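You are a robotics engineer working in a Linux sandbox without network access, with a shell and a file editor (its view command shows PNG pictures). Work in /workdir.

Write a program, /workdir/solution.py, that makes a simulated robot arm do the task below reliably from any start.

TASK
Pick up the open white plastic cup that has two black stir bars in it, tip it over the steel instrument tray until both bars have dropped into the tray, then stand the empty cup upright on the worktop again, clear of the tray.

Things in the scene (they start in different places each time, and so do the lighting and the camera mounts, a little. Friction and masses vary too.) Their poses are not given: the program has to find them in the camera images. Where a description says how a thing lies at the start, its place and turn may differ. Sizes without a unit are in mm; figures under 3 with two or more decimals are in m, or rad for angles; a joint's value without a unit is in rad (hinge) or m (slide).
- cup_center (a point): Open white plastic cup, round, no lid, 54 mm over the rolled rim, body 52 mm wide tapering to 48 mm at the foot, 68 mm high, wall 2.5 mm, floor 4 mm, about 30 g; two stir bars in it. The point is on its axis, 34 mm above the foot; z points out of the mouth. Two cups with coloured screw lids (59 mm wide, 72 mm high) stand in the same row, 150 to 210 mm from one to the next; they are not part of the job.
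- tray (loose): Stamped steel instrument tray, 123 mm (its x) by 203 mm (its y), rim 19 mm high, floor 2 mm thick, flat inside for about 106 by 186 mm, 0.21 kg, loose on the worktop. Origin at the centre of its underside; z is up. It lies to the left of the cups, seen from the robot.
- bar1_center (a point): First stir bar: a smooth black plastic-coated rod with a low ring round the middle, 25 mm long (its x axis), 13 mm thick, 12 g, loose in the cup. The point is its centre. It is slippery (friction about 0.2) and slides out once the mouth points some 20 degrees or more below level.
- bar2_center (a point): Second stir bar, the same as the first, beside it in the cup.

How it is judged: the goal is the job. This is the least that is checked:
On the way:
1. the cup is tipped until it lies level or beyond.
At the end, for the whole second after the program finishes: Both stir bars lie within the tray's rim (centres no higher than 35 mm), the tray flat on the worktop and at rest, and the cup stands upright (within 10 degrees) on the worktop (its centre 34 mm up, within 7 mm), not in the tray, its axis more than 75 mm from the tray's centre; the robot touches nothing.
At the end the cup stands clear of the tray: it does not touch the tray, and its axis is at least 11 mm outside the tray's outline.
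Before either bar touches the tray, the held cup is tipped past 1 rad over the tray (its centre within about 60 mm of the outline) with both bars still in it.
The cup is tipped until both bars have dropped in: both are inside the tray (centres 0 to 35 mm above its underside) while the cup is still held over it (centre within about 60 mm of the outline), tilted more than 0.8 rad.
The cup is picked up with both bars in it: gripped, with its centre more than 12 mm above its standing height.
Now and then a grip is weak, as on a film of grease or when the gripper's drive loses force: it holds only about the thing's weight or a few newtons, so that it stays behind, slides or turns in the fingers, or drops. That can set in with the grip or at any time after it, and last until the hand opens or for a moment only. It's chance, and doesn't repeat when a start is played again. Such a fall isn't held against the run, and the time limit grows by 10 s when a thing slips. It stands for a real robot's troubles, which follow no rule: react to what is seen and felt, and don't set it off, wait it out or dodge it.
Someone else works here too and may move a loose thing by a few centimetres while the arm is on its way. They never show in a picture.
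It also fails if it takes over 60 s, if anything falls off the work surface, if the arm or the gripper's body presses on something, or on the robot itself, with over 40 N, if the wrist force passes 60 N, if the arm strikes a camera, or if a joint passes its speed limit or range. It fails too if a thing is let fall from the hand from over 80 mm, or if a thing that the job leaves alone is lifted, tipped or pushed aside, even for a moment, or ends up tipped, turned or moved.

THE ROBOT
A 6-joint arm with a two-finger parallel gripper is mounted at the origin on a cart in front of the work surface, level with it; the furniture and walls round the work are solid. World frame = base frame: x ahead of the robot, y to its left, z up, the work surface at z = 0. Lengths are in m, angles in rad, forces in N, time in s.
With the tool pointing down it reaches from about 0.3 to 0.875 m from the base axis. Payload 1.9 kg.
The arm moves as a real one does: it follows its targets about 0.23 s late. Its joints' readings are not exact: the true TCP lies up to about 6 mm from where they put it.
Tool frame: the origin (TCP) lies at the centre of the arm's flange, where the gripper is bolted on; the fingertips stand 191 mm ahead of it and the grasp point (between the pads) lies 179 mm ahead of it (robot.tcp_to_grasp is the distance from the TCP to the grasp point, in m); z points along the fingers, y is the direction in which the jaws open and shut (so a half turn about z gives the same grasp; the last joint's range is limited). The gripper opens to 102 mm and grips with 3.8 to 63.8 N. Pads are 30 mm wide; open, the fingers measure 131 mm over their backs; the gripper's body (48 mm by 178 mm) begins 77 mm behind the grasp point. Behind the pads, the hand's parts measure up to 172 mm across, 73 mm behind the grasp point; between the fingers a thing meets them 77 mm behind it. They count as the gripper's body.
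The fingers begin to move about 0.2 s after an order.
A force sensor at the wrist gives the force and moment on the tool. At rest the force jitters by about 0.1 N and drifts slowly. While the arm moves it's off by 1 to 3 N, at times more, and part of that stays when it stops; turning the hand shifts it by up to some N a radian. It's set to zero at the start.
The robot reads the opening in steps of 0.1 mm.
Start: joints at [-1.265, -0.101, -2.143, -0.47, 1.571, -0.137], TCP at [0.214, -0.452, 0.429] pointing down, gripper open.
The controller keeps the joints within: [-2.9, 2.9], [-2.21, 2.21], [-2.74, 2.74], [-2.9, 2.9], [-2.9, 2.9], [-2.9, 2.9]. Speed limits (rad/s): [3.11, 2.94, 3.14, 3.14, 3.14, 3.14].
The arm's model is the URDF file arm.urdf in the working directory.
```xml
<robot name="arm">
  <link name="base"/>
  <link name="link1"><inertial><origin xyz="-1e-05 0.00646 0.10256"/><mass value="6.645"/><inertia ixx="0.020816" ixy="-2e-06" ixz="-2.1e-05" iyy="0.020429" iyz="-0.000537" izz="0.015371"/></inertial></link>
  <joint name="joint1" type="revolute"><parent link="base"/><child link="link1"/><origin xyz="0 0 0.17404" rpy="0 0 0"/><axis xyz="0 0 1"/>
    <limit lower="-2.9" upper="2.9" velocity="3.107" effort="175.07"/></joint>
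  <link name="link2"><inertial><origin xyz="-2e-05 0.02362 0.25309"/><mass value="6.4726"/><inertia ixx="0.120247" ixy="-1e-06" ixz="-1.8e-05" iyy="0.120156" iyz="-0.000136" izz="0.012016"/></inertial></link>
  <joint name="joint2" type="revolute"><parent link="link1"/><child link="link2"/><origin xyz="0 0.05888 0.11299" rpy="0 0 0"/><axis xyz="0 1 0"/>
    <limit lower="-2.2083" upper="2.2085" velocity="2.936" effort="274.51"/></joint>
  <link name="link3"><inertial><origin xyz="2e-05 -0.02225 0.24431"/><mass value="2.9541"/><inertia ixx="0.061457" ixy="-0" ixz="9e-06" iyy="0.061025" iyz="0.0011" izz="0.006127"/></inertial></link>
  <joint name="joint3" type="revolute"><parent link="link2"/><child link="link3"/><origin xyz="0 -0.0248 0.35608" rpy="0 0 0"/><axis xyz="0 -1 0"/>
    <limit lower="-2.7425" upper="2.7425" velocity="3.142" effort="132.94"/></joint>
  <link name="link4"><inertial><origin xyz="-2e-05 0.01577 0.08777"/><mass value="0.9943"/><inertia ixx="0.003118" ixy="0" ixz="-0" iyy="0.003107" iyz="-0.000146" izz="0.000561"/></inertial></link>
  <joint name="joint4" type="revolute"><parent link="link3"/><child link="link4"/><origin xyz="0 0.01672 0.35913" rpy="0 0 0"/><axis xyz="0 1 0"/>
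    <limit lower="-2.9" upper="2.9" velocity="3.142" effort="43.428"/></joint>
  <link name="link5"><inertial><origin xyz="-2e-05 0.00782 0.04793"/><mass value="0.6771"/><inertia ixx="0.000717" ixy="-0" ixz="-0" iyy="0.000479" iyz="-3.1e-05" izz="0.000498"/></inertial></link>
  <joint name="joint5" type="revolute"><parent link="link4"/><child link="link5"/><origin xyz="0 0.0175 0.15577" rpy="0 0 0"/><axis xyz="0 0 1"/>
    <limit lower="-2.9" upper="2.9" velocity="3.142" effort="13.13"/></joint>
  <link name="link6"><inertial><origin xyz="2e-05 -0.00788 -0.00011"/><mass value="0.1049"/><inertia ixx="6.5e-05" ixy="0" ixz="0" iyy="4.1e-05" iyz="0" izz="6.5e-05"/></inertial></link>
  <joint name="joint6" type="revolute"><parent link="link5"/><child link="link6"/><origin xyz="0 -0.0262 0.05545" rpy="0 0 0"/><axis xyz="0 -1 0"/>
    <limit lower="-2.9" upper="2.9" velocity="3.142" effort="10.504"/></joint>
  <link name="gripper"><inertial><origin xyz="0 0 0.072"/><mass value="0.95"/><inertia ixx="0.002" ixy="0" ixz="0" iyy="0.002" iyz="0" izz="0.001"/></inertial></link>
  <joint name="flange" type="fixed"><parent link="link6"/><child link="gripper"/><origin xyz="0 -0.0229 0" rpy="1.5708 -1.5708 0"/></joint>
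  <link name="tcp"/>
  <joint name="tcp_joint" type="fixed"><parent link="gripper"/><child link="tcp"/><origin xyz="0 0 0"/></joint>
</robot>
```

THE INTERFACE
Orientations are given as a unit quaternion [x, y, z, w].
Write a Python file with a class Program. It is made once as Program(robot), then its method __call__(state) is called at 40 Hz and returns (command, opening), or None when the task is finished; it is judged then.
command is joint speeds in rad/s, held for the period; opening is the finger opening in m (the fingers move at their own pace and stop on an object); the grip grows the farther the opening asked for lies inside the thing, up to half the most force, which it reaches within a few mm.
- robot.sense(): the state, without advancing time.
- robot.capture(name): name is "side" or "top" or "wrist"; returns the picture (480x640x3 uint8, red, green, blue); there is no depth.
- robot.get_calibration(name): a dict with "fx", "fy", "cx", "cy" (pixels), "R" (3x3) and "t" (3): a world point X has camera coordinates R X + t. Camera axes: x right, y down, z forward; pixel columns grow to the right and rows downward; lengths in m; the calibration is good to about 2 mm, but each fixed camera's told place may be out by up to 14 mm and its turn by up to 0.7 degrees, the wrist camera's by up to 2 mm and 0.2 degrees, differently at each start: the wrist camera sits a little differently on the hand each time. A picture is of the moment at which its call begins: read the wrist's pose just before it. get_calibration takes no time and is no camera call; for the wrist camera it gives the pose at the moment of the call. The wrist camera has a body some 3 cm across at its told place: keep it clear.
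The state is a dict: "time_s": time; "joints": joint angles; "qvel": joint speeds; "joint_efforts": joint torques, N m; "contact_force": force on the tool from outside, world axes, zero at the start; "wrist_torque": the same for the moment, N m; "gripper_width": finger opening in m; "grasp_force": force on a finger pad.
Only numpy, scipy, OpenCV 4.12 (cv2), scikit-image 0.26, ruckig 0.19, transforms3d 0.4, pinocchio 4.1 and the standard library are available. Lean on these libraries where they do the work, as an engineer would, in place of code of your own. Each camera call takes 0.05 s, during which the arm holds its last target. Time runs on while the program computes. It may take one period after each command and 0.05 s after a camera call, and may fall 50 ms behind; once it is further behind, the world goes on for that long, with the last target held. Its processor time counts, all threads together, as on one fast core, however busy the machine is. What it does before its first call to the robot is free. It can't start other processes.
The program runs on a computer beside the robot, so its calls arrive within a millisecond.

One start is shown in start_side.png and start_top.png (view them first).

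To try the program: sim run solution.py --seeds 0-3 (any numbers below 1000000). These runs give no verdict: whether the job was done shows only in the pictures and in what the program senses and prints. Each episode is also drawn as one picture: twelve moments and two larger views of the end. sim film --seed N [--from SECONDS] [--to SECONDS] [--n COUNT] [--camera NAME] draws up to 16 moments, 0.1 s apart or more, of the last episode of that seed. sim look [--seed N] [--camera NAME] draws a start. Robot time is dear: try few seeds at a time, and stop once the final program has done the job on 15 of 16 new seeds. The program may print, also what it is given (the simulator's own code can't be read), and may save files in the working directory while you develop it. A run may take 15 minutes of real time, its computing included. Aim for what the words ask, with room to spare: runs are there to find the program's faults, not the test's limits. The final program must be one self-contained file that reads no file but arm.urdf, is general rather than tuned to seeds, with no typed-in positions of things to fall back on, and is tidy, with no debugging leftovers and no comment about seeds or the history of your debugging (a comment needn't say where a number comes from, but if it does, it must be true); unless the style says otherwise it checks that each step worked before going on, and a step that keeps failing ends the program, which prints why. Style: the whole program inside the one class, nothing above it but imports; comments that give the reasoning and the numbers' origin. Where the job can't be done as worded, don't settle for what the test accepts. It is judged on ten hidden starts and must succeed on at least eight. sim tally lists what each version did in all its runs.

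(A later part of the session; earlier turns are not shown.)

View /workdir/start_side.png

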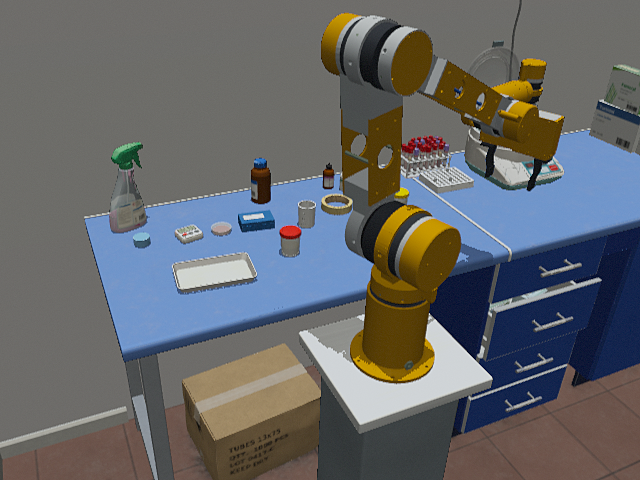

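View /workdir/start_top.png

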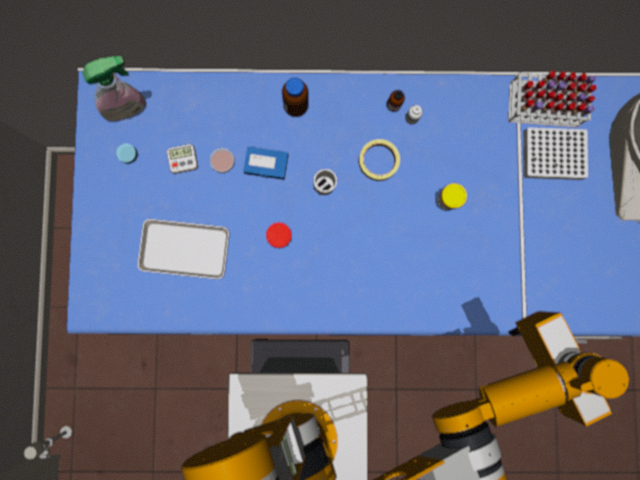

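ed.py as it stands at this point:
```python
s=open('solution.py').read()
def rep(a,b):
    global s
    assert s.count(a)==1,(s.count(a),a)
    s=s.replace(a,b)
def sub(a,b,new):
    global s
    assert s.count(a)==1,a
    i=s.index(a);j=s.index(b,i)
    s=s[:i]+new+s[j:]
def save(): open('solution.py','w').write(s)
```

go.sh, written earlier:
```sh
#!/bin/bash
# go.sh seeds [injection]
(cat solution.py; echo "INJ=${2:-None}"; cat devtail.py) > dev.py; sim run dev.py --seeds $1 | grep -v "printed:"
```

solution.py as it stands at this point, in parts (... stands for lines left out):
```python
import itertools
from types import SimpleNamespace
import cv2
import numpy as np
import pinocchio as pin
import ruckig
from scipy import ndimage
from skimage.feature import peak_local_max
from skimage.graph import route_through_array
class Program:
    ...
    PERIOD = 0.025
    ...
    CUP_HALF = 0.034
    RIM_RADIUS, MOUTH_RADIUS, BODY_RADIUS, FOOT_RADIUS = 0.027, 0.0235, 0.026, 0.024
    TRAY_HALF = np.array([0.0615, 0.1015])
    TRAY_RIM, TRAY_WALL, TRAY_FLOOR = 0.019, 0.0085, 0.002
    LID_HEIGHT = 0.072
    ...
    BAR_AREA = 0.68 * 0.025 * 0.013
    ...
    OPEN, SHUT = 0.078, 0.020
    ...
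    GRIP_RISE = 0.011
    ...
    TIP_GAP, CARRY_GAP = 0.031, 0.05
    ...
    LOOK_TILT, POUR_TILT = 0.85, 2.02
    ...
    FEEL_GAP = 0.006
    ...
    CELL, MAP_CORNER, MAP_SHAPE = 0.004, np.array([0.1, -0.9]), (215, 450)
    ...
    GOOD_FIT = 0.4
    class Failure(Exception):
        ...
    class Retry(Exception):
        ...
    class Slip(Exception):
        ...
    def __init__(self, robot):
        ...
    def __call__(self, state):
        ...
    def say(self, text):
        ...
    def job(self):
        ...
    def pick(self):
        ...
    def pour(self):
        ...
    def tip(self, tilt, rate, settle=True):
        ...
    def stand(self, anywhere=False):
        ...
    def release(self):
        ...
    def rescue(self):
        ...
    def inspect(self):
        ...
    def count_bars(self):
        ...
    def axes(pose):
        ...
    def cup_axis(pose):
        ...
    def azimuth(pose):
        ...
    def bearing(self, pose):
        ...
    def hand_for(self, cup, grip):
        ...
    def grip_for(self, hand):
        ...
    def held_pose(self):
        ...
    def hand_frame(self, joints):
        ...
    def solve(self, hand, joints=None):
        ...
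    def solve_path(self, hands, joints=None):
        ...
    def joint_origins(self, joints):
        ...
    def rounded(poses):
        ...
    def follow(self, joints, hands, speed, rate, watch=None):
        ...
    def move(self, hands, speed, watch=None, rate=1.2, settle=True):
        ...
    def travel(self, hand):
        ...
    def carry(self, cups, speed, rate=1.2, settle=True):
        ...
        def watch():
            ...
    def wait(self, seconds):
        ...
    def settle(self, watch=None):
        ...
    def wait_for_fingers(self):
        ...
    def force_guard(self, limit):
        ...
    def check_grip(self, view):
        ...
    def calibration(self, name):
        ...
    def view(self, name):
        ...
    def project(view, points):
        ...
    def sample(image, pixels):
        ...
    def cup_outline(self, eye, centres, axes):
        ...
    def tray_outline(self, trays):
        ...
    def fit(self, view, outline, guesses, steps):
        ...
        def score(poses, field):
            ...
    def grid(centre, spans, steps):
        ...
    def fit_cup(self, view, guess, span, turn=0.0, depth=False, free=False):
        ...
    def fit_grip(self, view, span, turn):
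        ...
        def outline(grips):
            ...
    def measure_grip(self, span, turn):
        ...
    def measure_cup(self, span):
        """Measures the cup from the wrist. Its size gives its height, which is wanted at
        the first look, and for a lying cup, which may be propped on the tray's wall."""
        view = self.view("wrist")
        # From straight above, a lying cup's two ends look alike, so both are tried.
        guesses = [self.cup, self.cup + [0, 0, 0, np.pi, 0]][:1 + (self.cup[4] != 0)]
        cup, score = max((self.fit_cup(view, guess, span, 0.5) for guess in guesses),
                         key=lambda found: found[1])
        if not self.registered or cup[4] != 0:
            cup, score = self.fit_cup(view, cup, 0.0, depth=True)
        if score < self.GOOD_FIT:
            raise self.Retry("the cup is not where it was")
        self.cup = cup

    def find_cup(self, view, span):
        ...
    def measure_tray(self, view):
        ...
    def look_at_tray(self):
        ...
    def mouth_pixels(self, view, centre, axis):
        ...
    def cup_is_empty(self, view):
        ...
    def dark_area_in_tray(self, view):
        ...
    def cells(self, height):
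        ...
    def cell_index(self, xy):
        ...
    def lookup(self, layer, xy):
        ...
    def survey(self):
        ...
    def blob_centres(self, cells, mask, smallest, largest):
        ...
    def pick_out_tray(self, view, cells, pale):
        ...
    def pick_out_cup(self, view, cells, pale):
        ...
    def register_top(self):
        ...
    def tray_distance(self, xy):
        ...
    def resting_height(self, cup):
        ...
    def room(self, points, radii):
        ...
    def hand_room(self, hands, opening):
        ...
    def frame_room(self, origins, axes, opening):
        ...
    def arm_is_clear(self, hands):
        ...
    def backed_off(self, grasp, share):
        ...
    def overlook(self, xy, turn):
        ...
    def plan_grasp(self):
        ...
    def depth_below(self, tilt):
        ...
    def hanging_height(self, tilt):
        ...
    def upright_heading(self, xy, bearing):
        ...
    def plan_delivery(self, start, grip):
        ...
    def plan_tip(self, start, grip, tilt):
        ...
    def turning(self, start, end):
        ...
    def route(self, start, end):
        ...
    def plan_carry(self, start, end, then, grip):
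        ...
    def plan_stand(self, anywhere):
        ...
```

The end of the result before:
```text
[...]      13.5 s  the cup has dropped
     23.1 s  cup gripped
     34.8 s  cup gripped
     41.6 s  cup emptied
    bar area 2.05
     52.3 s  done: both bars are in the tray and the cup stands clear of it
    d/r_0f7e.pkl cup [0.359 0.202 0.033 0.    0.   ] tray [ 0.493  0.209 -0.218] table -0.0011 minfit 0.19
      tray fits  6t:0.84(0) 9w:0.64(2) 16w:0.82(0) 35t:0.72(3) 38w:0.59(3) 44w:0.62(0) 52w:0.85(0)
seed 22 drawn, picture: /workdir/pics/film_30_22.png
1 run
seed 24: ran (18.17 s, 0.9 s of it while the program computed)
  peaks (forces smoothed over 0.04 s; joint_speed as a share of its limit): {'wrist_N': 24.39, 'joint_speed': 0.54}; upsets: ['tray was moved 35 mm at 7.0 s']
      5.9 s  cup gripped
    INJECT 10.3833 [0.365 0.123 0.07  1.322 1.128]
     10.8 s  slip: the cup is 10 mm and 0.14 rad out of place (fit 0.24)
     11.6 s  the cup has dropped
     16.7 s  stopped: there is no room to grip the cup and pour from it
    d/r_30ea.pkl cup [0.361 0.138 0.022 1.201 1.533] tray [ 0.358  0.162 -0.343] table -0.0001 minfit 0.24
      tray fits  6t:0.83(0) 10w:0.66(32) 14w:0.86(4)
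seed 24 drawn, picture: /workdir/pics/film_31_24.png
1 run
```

```bash
cd /workdir; python - <<'E'
from ed import *
rep('''        if not self.registered or cup[4] != 0:
            cup, score = self.fit_cup(view, cup, 0.0, depth=True)
''','''        if not self.registered or cup[4] != 0:
            sized, _ = self.fit_cup(view, cup, 0.0, depth=True)
            # A lying cup cannot be lower than what it lies on.
            if not self.registered or sized[2] > self.resting_height(cup):
                cup = sized
''')
save()
E
./go.sh 24 "('c[4]>1.1',.005,.25)"; cat solution.py; awk 'length>100{print FILENAME": "FNR}' solution.py
```

```text
seed 24: ran (52.68 s, 0.91 s of it while the program computed)
  peaks (forces smoothed over 0.04 s; joint_speed as a share of its limit): {'wrist_N': 16.02, 'joint_speed': 0.54}; upsets: ['tray was moved 35 mm at 7.0 s']
      6.0 s  cup gripped
    INJECT 10.4083 [0.365 0.123 0.069 1.323 1.128]
     10.8 s  slip: the cup is 8 mm and 0.13 rad out of place (fit 0.25)
     11.6 s  the cup has dropped
     22.0 s  cup gripped
     33.8 s  cup gripped
     40.9 s  cup emptied
    bar area 1.88
     51.1 s  done: both bars are in the tray and the cup stands clear of it
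    d/r_30ea.pkl cup [0.471 0.077 0.033 0.    0.   ] tray [ 0.358  0.164 -0.336] table -0.0011 minfit 0.25
      tray fits  6t:0.83(0) 10w:0.65(33) 14w:0.85(3) 34t:0.83(1) 36w:0.65(3) 44w:0.63(0) 51w:0.82(1)
seed 24 drawn, picture: /workdir/pics/film_32_24.png
1 run
import itertools
from types import SimpleNamespace

import cv2
import numpy as np
import pinocchio as pin
import ruckig
from scipy import ndimage
from skimage.feature import peak_local_max
from skimage.graph import route_through_array


class Program:
    """Pours two stir bars from a cup into a tray and stands the cup up again.

    The cup is gripped from the side with the hand pitched 45 to 60 degrees from
    plumb, and tipped about the jaw axis. The hand then swings through plumb to the
    other side, so it is never under the mouth, and the wrist camera looks into the
    cup all the way. The top camera maps the worktop; the wrist camera measures.

    Poses are 5-vectors, since the jaw axis always stays level:
      hand pose: grasp point x, y, z, heading, pitch (fingers lean to the heading);
      cup pose:  centre x, y, z, heading, tilt (the mouth tips to the heading);
      grip:      4-vector, cup centre from the grasp point in tool axes, and the
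                 hand's pitch at which the cup is upright.
    The steps are generators that yield one joint-speed command per period.
    """

    PERIOD = 0.025
    # Sizes from the task description.
    CUP_HALF = 0.034
    RIM_RADIUS, MOUTH_RADIUS, BODY_RADIUS, FOOT_RADIUS = 0.027, 0.0235, 0.026, 0.024
    TRAY_HALF = np.array([0.0615, 0.1015])
    TRAY_RIM, TRAY_WALL, TRAY_FLOOR = 0.019, 0.0085, 0.002
    LID_HEIGHT = 0.072
    # A bar seen from above, less its rounded ends and the step beside its ring.
    BAR_AREA = 0.68 * 0.025 * 0.013
    # Openings: 13 mm of play each side of the cup; and far enough inside it that the
    # grip is full and that the fingers visibly run on if the cup is gone.
    OPEN, SHUT = 0.078, 0.020
    # The cup is gripped 11 mm above its centre, which lifts the hand over the lids.
    GRIP_RISE = 0.011
    # Gaps under the cup are kept small, so that any fall is a short one. Tipping, it
    # clears the tray's rim by 12 mm. On the move, the fingers must clear the top of a
    # cup that has dropped, or they would knock it over.
    TIP_GAP, CARRY_GAP = 0.031, 0.05
    # Tilts: the one that brings the hand about plumb; and 26 degrees below level, past
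    # the 20 at which the bars are said to slide.
    LOOK_TILT, POUR_TILT = 0.85, 2.02
    # The worktop is felt for from this far above it, which is the arm's stated error.
    FEEL_GAP = 0.006
    # The map covers the arm's reach ahead of the base.
    CELL, MAP_CORNER, MAP_SHAPE = 0.004, np.array([0.1, -0.9]), (215, 450)
    # An outline fit scores 0 on clutter and 1 if all of it lies on strong edges.
    GOOD_FIT = 0.4

    class Failure(Exception):
        """The job cannot go on."""

    class Retry(Exception):
        """A step did not work; the scene must be looked at afresh."""

    class Slip(Exception):
        """The cup has moved in the fingers or left them."""

    def __init__(self, robot):
        self.model = pin.buildModelFromUrdf("arm.urdf")
        self.data = self.model.createData()
        self.tcp = self.model.getFrameId("tcp")
        self.robot = robot
        self.state = robot.sense()
        self.target = np.array(self.state["joints"])
        self.opening = self.OPEN
        self.hand = None                # hand pose last commanded
        self.grip = None                # None while nothing is held
        self.held_width = self.held_force = None
        self.cup = self.surveyed_cup = None
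        self.tray = None                # x, y, turn
        self.to_thing = self.to_tall = self.to_edge = None    # the map, as distances
        self.top_shift = np.zeros(3)    # the top camera's error, against the wrist's
        self.table = 0.0                # worktop height as the arm's readings put it
        self.registered = False         # whether those two have been measured
        self.poured = False
        point, axes = self.hand_frame(self.target)
        self.camera_mount = (self.calibration("wrist").eye - point) @ axes
        self.steps = self.job()

    def __call__(self, state):
        self.state = state
        try:
            speeds = next(self.steps)
        except StopIteration:
            return None
        except self.Failure as reason:
            self.say(f"stopped: {reason}")
            return None
        self.target = self.target + speeds * self.PERIOD
        return speeds, self.opening

    def say(self, text):
        print(f"{self.state['time_s']:5.1f} s  {text}")

    # ------------------------------------------------------------------ the job

    def job(self):
        """Goes round until the cup is empty and stands clear of the tray."""
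        self.survey()
        for _ in range(6):
            try:
                yield from self.pick()
                # A cup that was lying or leaning is first stood up and gripped anew.
                if not self.poured and abs(self.grip[3] - self.hand[4]) < 0.2:
                    yield from self.pour()
                yield from self.stand()
                placed = True
            except (self.Slip, self.Retry) as reason:
                self.say(f"{type(reason).__name__.lower()}: {reason}")
                placed = yield from self.rescue()
            if self.poured or not placed:
                yield from self.inspect()
            # Clear of the tray means the rim's radius, and 8 mm for the camera's error.
            if self.poured and self.cup[4] == 0 and self.tray_distance(self.cup[:2]) > 0.035:
                bars = yield from self.count_bars()
                if bars != 2:
                    raise self.Failure(f"the cup is empty, but {bars} bar(s) show in the tray")
                self.say("done: both bars are in the tray and the cup stands clear of it")
                return
        raise self.Failure("six rounds did not finish the job")

    def pick(self):
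        """Closes in on the cup in two looks, grips it and measures the grip."""
        grasp = self.plan_grasp()
        for _ in range(3):
            yield from self.travel(self.backed_off(grasp, 1.0))
            self.measure_cup(0.07)
            self.register_top()
            grasp = self.plan_grasp()
            if abs(grasp[3] - self.hand[3]) < 0.6:
                break
        else:
            raise self.Retry("the best side to grip the cup from keeps changing")
        yield from self.move([self.backed_off(grasp, 1.0), self.backed_off(grasp, 0.55)], 0.2)
        before = self.cup.copy()
        self.measure_cup(0.05)
        if np.linalg.norm(self.cup[:2] - before[:2]) > 0.012 or abs(self.cup[3] - before[3]) > 0.3:
            raise self.Retry("the cup was moved")
        grasp[:2] += self.cup[:2] - before[:2]
        # Beside a lying cup the fingertips go down to the level of the tray's rim, so
        # they creep the last 15 mm.
        lying = self.cup[4] != 0
        met = yield from self.move([self.backed_off(grasp, 0.45), self.backed_off(grasp, 0.16 * lying)],
                                   0.1, self.force_guard(7))
        if met or (lying and (yield from self.move([grasp], 0.007, self.force_guard(2.5)))):
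            raise self.Retry("the hand met something on its way to the cup")
        self.opening = self.SHUT
        yield from self.wait_for_fingers()
        self.grip = self.grip_for(grasp)
        # A sound grip is about the cup's width and half the gripper's 63.8 N.
        seen = self.measure_grip(0.01, 0.3)
        if not (seen and 0.045 < self.held_width < 0.057 and self.held_force > 10):
            yield from self.release()
            raise self.Retry(f"poor grip: {self.held_width * 1000:.0f} mm, {self.held_force:.0f} N")
        self.say("cup gripped")

    def pour(self):
        """Carries the cup to the tray and tips it until it is seen to be empty."""
        self.measure_tray(self.view("top"))
        path = self.plan_delivery(self.held_pose(), self.grip)
        if path is None:
            raise self.Retry("no clear way to the tray with this grip")
        yield from self.carry(path, 0.25)
        # With the hand about plumb the wrist camera sees the whole tray, which may have
        # been moved in the meantime.
        if not self.look_at_tray():
            raise self.Retry("the tray is not under the cup")
        # The bars start to slide at about level, and a slow tip from there lets them
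        # out gently. A bar that clings gets a steeper slope.
        yield from self.tip(1.5, 1.1, settle=False)
        for tilt in self.POUR_TILT + np.array([0, 0.18, 0.36]):
            yield from self.tip(tilt, 0.55)
            yield from self.wait(0.2)
            view = self.view("wrist")
            self.check_grip(view)
            if self.cup_is_empty(view):
                break
        else:
            raise self.Retry("a bar stays in the cup")
        self.poured = True
        self.say("cup emptied")
        yield from self.tip(self.LOOK_TILT, 1.2)
        self.look_at_tray()

    def tip(self, tilt, rate, settle=True):
        start = self.held_pose()
        end = self.plan_tip(start, self.grip, tilt)
        if end is None:
            raise self.Retry("no room to tip the cup over the tray with this grip")
        yield from self.carry(self.turning(start, end), 0.15, rate, settle)

    def stand(self, anywhere=False):
        """Stands the held cup on the nearest free spot, lets go and backs away."""
        yield from self.carry(self.plan_stand(anywhere), 0.2)
        # The arm is stiff and runs on after a halt: contact peaks at about 4 N per mm/s.
        low = self.hand - [0, 0, 2 * self.FEEL_GAP, 0, 0]
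        if not (yield from self.move([low], 0.004, self.force_guard(2.0))):
            self.say("no touch felt under the cup")
        yield from self.release()

    def release(self):
        """Opens the hand and lifts it clear of the cup."""
        self.cup = np.r_[self.held_pose()[:2], 0, 0, 0]
        self.cup[2] = self.resting_height(self.cup)
        self.grip = None
        self.opening = self.OPEN
        yield from self.wait_for_fingers()
        yield from self.move([self.hand + [0, 0, 0.05, 0, 0]], 0.2, settle=False)

    def rescue(self):
        """Frees the hand after trouble. Returns whether the cup was properly stood up.

        A weak grip may last until the hand opens, so a cup that is still held is put
        down on the nearest flat spot, by the pose that it has slid to.
        """
        if self.grip is None:
            return False
        for _ in range(4):
            yield from self.settle()
            if self.state["gripper_width"] < self.SHUT + 0.004:
                self.say("the cup has dropped")
                self.grip = None
                return False
            if not self.measure_grip(0.04, 1.5) and self.held_force < 2:
                break    # neither seen nor felt
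            cup = self.held_pose()
            gap = cup[2] - self.depth_below(cup[4]) - self.table
            # A cup that is down already, and near upright or only pinched, is let be.
            if gap < self.FEEL_GAP and (abs(cup[4]) < 0.3 or self.held_width < 0.045):
                break
            self.look_at_tray()
            try:
                yield from self.stand(anywhere=True)
                return True
            except self.Slip as reason:
                self.say(f"slip: {reason}")
        else:
            # It keeps sliding: it is lowered as it hangs until it rests on something.
            low = np.r_[self.hand[:2], self.table + 0.024, self.hand[3:]]
            yield from self.move([low], 0.008, self.force_guard(2.0))
        yield from self.release()
        return False

    def inspect(self):
        """Looks down on the place where the cup was left and finds how it lies."""
        for turn, span in ((0.0, 0.12), (1.2, 0.2), (-1.2, 0.2)):
            # A tray close by is taken into the same picture.
            to_tray = self.tray[:2] - self.cup[:2]
            aim = self.cup[:2] + 0.7 * to_tray * (self.poured and np.linalg.norm(to_tray) < 0.21)
            yield from self.travel(self.overlook(aim, turn))
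            self.look_at_tray()
            if self.find_cup(self.view("wrist"), span):
                return
        raise self.Failure("the cup cannot be found")

    def count_bars(self):
        """The number of bars in the tray, by their area: two may lie touching."""
        for attempt in range(3):
            if attempt:
                yield from self.travel(self.overlook(self.tray[:2], 0.6 * (attempt - 1)))
            bars = round(self.dark_area_in_tray(self.view("wrist")) / self.BAR_AREA)
            if bars == 2:
                break
        return bars

    # --------------------------------------------------------------- kinematics

    @staticmethod
    def axes(pose):
        """Tool axes (as columns) for one hand pose or an array of them."""
        ch, sh = np.cos(pose[..., 3]), np.sin(pose[..., 3])
        cp, sp = np.cos(pose[..., 4]), np.sin(pose[..., 4])
        rows = [[cp * ch, sh, sp * ch], [cp * sh, -ch, sp * sh], [sp, 0 * sp, -cp]]
        return np.stack([np.stack(row, -1) for row in rows], -2)

    @staticmethod
    def cup_axis(pose):
        heading, tilt = pose[..., 3], pose[..., 4]
        return np.stack([np.sin(tilt) * np.cos(heading), np.sin(tilt) * np.sin(heading),
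                         np.cos(tilt)], -1)

    @staticmethod
    def azimuth(pose):
        return np.arctan2(pose[..., 1], pose[..., 0])

    def bearing(self, pose):
        """Heading measured from the radial direction: about minus the last joint."""
        return pose[..., 3] - self.azimuth(pose)

    def hand_for(self, cup, grip):
        hand = np.array(cup, float)
        hand[..., 4] = grip[3] - hand[..., 4]
        hand[..., :3] -= self.axes(hand) @ grip[:3]
        return hand

    def grip_for(self, hand):
        """The grip that closing the fingers gives: they centre the cup between them."""
        offset = (self.cup[:3] - hand[:3]) @ self.axes(hand)
        return np.array([offset[0], 0.0, offset[2], hand[4] + self.cup[4]])

    def held_pose(self):
        centre = self.hand[:3] + self.axes(self.hand) @ self.grip[:3]
        return np.r_[centre, self.hand[3], self.grip[3] - self.hand[4]]
< truncated lines 327-825 >
...elf.cup, 0.036)
        if score < self.GOOD_FIT:
            seen = self.surveyed_cup    # the hand hides it now
        self.top_shift[:2] = self.cup[:2] - seen[:2]
        self.tray[:2] += self.top_shift[:2]
        self.registered = True

    def tray_distance(self, xy):
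        """Signed distance to the tray's outline, negative inside."""
        local = (xy - self.tray[:2]) @ [1, 1j] * np.exp(-1j * self.tray[2])
        beyond = np.abs(np.stack([local.real, local.imag], -1)) - self.TRAY_HALF
        return np.linalg.norm(np.maximum(beyond, 0), axis=-1) + np.minimum(beyond.max(-1), 0)

    def resting_height(self, cup):
        floor = self.table + self.TRAY_FLOOR * (self.tray_distance(cup[:2]) < 0)
        return floor + (self.CUP_HALF if cup[4] == 0 else self.BODY_RADIUS)

    # ----------------------------------------------------------------- planning

    def room(self, points, radii):
        """Distance from spheres to the mapped things, the tray's wall and the worktop."""
        xy, z = points[..., :2], points[..., 2] - self.table
        wall = np.abs(self.tray_distance(xy) + self.TRAY_WALL / 2) - self.TRAY_WALL / 2
        gaps = [z, self.lookup(self.to_tall, xy)]
        for aside, height in ((self.lookup(self.to_thing, xy), self.LID_HEIGHT),
                              (wall, self.TRAY_RIM)):
            above = z - height
            gaps.append(np.where(aside > 0, np.hypot(aside, np.maximum(above, 0)), above))
        return np.min(gaps, 0) - radii

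    def hand_room(self, hands, opening):
        return self.frame_room(hands[:, :3], self.axes(hands), opening)

    def frame_room(self, origins, axes, opening):
        """Least room round the fingers, the gripper's body and the camera, per pose."""
        # Fingers are 14.5 mm thick at the pads and flare by 20 mm towards the body.
        spheres = [(x, side * (opening / 2 + depth * np.interp(-z, [0.02, 0.073], [0.0145, 0.035])),
                    z, 0) for x in (-0.015, 0.015) for side in (-1, 1) for depth in (0, 1)
                   for z in np.linspace(0.012, -0.073, 6)]
        # Their tips are dotted closely, lest the tray's thin wall pass between the dots.
        spheres += [(x, side * (opening / 2 + y), 0.012, 0) for side in (-1, 1)
                    for x in np.linspace(-0.015, 0.015, 5) for y in (0, 0.007, 0.0145)]
        spheres += [(x, y, z, 0) for x in (-0.024, 0.024) for y in np.linspace(-0.089, 0.089, 7)
                    for z in (-0.077, -0.11, -0.15)]
        spheres = np.array(spheres + [(*self.camera_mount, 0.025)])
        points = origins[:, None] + spheres[:, :3] @ axes.transpose(0, 2, 1)
        return self.room(points, spheres[:, 3]).min(1)

    def arm_is_clear(self, hands):
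        """Whether the arm can follow the poses with its wrist clear of things and base."""
        path = self.solve_path(hands)
        if path is None:
            return False
        wrists = np.array([self.joint_origins(joints)[3:] for joints in path])
        return (self.room(wrists, 0.055).min() > 0.005
                and np.linalg.norm(wrists[..., :2], axis=2).min() > 0.17)

    def backed_off(self, grasp, share):
        """A pose on the approach. A standing cup is neared from behind as well as from
        above, because the gripper's body would hide it from the camera."""
        back = 0.055 * (grasp[4] > 0) * np.array([np.cos(grasp[3]), np.sin(grasp[3])])
        return grasp + share * np.r_[-back, 0.095, 0, 0]

    def overlook(self, xy, turn):
        """A plumb pose with room round it whose camera sees xy clear of the fingers."""
        wanted = np.clip(self.bearing(self.hand), -1.4, 1.4) + turn
        for height, change in itertools.product((0.28, 0.34), (0, 0.5, -0.5, 1, -1, 2, -2, 3, -3)):
            heading = np.arctan2(xy[1], xy[0]) + wanted + change
            below = xy - 0.078 * np.array([np.cos(heading), np.sin(heading)])
            reach = np.linalg.norm(below)
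            hand = np.r_[below * np.clip(reach, 0.36, 0.72) / reach, height, heading, 0]
            if self.hand_room(hand[None], self.OPEN)[0] > 0.02 and self.arm_is_clear([hand]):
                return hand
        raise self.Failure("there is no room to look from above")

    def plan_grasp(self):
        """Of the grasps that allow the pour, the roomiest; past 20 mm, the handiest."""
        cup, options = self.cup, []
        if cup[4] == 0:
            # Side-on to the arm the wrist stays high. From the right is preferred, as
            # the hand then swings out past the tray and not over the other cups.
            for bearing, side, pitch in itertools.product(
                    np.arange(0.9, 2.5, 0.1), (1, -1), (1.0, 0.9, 0.8)):
                hand = np.r_[cup[:2], cup[2] + self.GRIP_RISE,
                             self.azimuth(cup) + side * bearing, pitch]
                cost = 0.002 * abs(bearing - 1.45) + 0.015 * (1 - pitch) + 0.006 * (side < 0)
                if self.hand is not None:
                    cost += 0.002 * abs(hand[3] - self.hand[3])
                options.append((hand, cost))
        else:
            # A lying cup turns into the closing jaws, so a little skew is allowed; a
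            # higher grip keeps the fingertips over the tray's rim.
            for skew, lap, rise, lean in itertools.product(
                    np.arange(-0.3, 0.31, 0.1), (-1, 0), np.arange(0, 0.015, 0.0035),
                    (0.97, 1.12, 1.27)):
                centre = cup[:3] + 0.005 * self.cup_axis(cup) + [0, 0, rise]
                heading = cup[3] % (2 * np.pi) + skew + 2 * np.pi * lap
                cost = 0.02 * abs(skew) + 0.7 * rise + 0.03 * lean
                options.append((np.r_[centre, heading, lean - cup[4]], cost))
        hands, costs = map(np.array, zip(*options))
        approach = [np.array([self.backed_off(h, share) for h in hands]) for share in (0, 0.25, 0.5, 1)]
        room = np.min([self.hand_room(poses, self.OPEN) for poses in approach]
                      + [self.hand_room(hands, 2 * self.BODY_RADIUS)], 0)
        order = np.argsort(costs - np.minimum(room, 0.02))
        usable = (hands[i] for i in order
                  if room[i] > 0.003 and self.arm_is_clear([hands[i], approach[-1][i]]))
        for hand in itertools.islice(usable, 30):
            if (self.poured or cup[4] != 0 or self.plan_delivery(
                    np.r_[cup[:3], hand[3], 0], self.grip_for(hand)) is not None):
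                return hand
        raise self.Failure("there is no room to grip the cup and pour from it")

    def depth_below(self, tilt):
        """How far the cup's lowest point lies under its centre."""
        return self.CUP_HALF * np.abs(np.cos(tilt)) + self.RIM_RADIUS * np.abs(np.sin(tilt))

    def hanging_height(self, tilt):
        """The height at which the cup's centre is carried at a tilt."""
        gap = np.interp(np.abs(tilt), [0, 0.8], [self.CARRY_GAP, self.TIP_GAP])
        return self.table + gap + self.depth_below(tilt)

    def upright_heading(self, xy, bearing):
        """The heading for a bearing, widened near the base, where by the arm's model a
        pitched hand would otherwise fold the elbow to its stop."""
        least = np.interp(np.linalg.norm(xy, axis=-1), [0.32, 0.38, 0.45, 0.55],
                          [1.75, 1.55, 1.3, 0.9])
        return self.azimuth(xy) + np.sign(bearing) * np.maximum(np.abs(bearing), least)

    def plan_delivery(self, start, grip):
        """Cup poses from where it stands to half-tipped over the tray, or None."""
        end = self.plan_tip(start, grip, self.LOOK_TILT)
        if end is None:
            return None
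        bearing = np.sign(self.bearing(start)) * max(abs(self.bearing(end)), 1.25)
        upright = np.r_[end[:2], self.hanging_height(0), self.upright_heading(end[:2], bearing), 0]
        return self.plan_carry(start, upright, self.turning(upright, end), grip)

    def plan_tip(self, start, grip, tilt):
        """The cup's pose at a tilt on the way to the best pouring pose, or None.

        That one is low, has room for the hand, and points along the tray's length with
        the lip short of the middle, which leaves the bars the longest run. It is raised
        by 40 mm at most, so that the bars never fall as far as 80 mm.
        """
        last = max(tilt, self.POUR_TILT)
        bearing, lift = self.grid([1.1, 0.02], [1.0, 0.02], [0.1, 0.005]).T
        heading = self.azimuth(self.tray) + np.sign(self.bearing(start)) * bearing
        if start[4] > 0.5:
            heading = start[3] + bearing - 1.1
        skew = heading - self.tray[2]
        run = 1 / np.maximum(np.abs(np.cos(skew)) / self.TRAY_HALF[0],
                             np.abs(np.sin(skew)) / self.TRAY_HALF[1])
        back = 0.3 * run + self.CUP_HALF * np.sin(last) + self.RIM_RADIUS * np.cos(last)
        cups = np.c_[self.tray[0] - back * np.cos(heading), self.tray[1] - back * np.sin(heading),
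                     self.hanging_height(last) + lift, heading, last + 0 * lift]
        room = self.hand_room(self.hand_for(cups, grip), 2 * self.BODY_RADIUS)
        cost = 0.3 * lift + 0.008 * np.cos(skew) ** 2 + 0.003 * np.abs(heading - start[3])
        order = np.argsort(cost - np.minimum(room, 0.015))
        for i in order[room[order] > 0.005]:
            height = self.hanging_height(tilt) + lift[i] * (tilt / last) ** 2
            end = np.r_[cups[i, :2], height, heading[i], tilt]
            path = [self.turning(start, end)] if start[4] > 0.5 else [end]
            hands = self.hand_for(np.vstack([*path, self.turning(end, cups[i])]), grip)
            if (self.arm_is_clear(hands[-1:]) and self.arm_is_clear(hands)
                    and self.hand_room(hands, 2 * self.BODY_RADIUS).min() > 0.004):
                return end
        return None

    def turning(self, start, end):
        """Cup poses from one tilt to another, with the height that each tilt needs."""
        path, share = np.linspace(start, end, 9), np.linspace(0, 1, 9)
        # The heading changes mostly at the tipped end, where the arm has more freedom.
        share = share ** 2 if end[4] > start[4] else 1 - (1 - share) ** 2
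        path[:, 3] = start[3] + share * (end[3] - start[3])
        spare = path[[0, -1], 2] - self.hanging_height(path[[0, -1], 4])
        path[:, 2] = self.hanging_height(path[:, 4]) + np.linspace(*spare, 9)
        return path[1:]

    def route(self, start, end):
        """A way over the worktop that keeps away from things, edges and the base."""
        cells = self.cells(0)[::3, ::3, :2]
        free = np.minimum(self.to_thing, self.to_edge)[::3, ::3]
        free = np.minimum(free, np.linalg.norm(cells, axis=2) - 0.25)
        cost = 1 + (np.maximum(0.095 - free, 0) / 0.012) ** 2
        ends = [tuple(np.round(self.cell_index(p[:2]) / 3).astype(int)) for p in (start, end)]
        way = cells[tuple(np.transpose(route_through_array(cost, *ends)[0]))]
        way = ndimage.gaussian_filter1d(way, 1.5, axis=0, mode="nearest")
        return np.vstack([start[:2], way[1:-1], end[:2]])

    def plan_carry(self, start, end, then, grip):
        """Cup poses that lead upright to `end` and go on with `then`; None if blocked.

        The cup goes round other things if it can, and over them only if it must.
        """
        way = self.route(start, end)
        bearings = np.linspace(self.bearing(start), self.bearing(end), len(way))
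        for lift in (0.0, 0.015, self.LID_HEIGHT + 0.015 - self.CARRY_GAP):
            level = self.hanging_height(0) + lift
            lead = [np.r_[start[:2], max(level, start[2]), start[3:]]]
            if abs(start[4]) > 0.15:
                # A tipped cup is righted first. Its heading comes round early, because
                # the wrist would dip if the hand pitched up pointing away from the base.
                bearings[:] = bearings[-1]
                heading = self.upright_heading(start[:2], bearings[0])
                tilt = min(start[4], 0.8)
                lead[0][2] = max(start[2], self.hanging_height(start[4]) + lift)
                middle = np.r_[start[:2], self.hanging_height(tilt) + lift, heading, tilt]
                lead += [*self.turning(lead[0], middle),
                         *self.turning(middle, np.r_[start[:2], level, heading, 0])]
            headings = self.upright_heading(way, bearings)
            across = np.c_[way, 0 * headings + level, headings, 0 * headings]
            path = np.vstack([*lead, across[1:], end, *then])
            cups = self.rounded([start, *path])[::2]
            hands = self.hand_for(cups, grip)
            foot = cups[:, :3] - [0, 0, self.CUP_HALF]
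            beside = self.lookup(self.to_thing, foot[:, :2]) - self.RIM_RADIUS
            room = np.minimum(self.hand_room(hands, 2 * self.BODY_RADIUS),
                              np.maximum(beside, foot[:, 2] - self.table - self.LID_HEIGHT))
            # The path cannot be asked for more room than the cup starts with.
            if room.min() > min(0.01, room[0] - 0.002) and self.arm_is_clear(hands):
                return path
        return None

    def plan_stand(self, anywhere):
        """Cup poses that end just over the nearest free spot.

        The final spot is 70 mm from the tray, enough even if that is moved a little.
        With `anywhere`, any flat spot will do, also the floor of the unused tray.
        """
        start = self.held_pose()
        spots = np.vstack([start[:2], self.cells(0)[::3, ::3, :2].reshape(-1, 2)])
        to_tray, reach = self.tray_distance(spots), np.linalg.norm(spots, axis=1)
        usable = to_tray > 0.07
        if anywhere:
            usable = (to_tray > 0.045) | (to_tray < -0.04) & (not self.poured)
        usable &= self.lookup(self.to_thing, spots) > (0.04 if anywhere else 0.075)
        usable &= self.lookup(self.to_edge, spots) > (0.04 if anywhere else 0.09)
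        spots = spots[usable & (reach > 0.33) & (reach < 0.72)]
        spots = spots[np.argsort(np.linalg.norm(spots - start[:2], axis=1))]
        bearing = self.bearing(start)
        bearings = [bearing] * int(abs(start[4]) < 0.5) + [np.sign(bearing) * b for b in (1.4, 1.8)]
        for spot, bearing in itertools.product(spots[:240:4], bearings):
            end = np.r_[spot, 0, self.upright_heading(spot, bearing), 0]
            end[2] = self.resting_height(end) + self.FEEL_GAP
            down = self.hand_for(end - [0, 0, self.FEEL_GAP, 0, 0], self.grip)[None]
            if self.hand_room(down, self.OPEN)[0] < (0.003 if anywhere else 0.012):
                continue
            if np.linalg.norm(spot - start[:2]) < 0.015 and abs(start[4]) < 0.5:
                path = end[None] if self.arm_is_clear(down) else None
            else:
                path = self.plan_carry(start, end, [], self.grip)
            if path is not None:
                return path
        raise self.Failure("there is no free spot for the cup")
solution.py: 151
solution.py: 524
solution.py: 526
solution.py: 910
```

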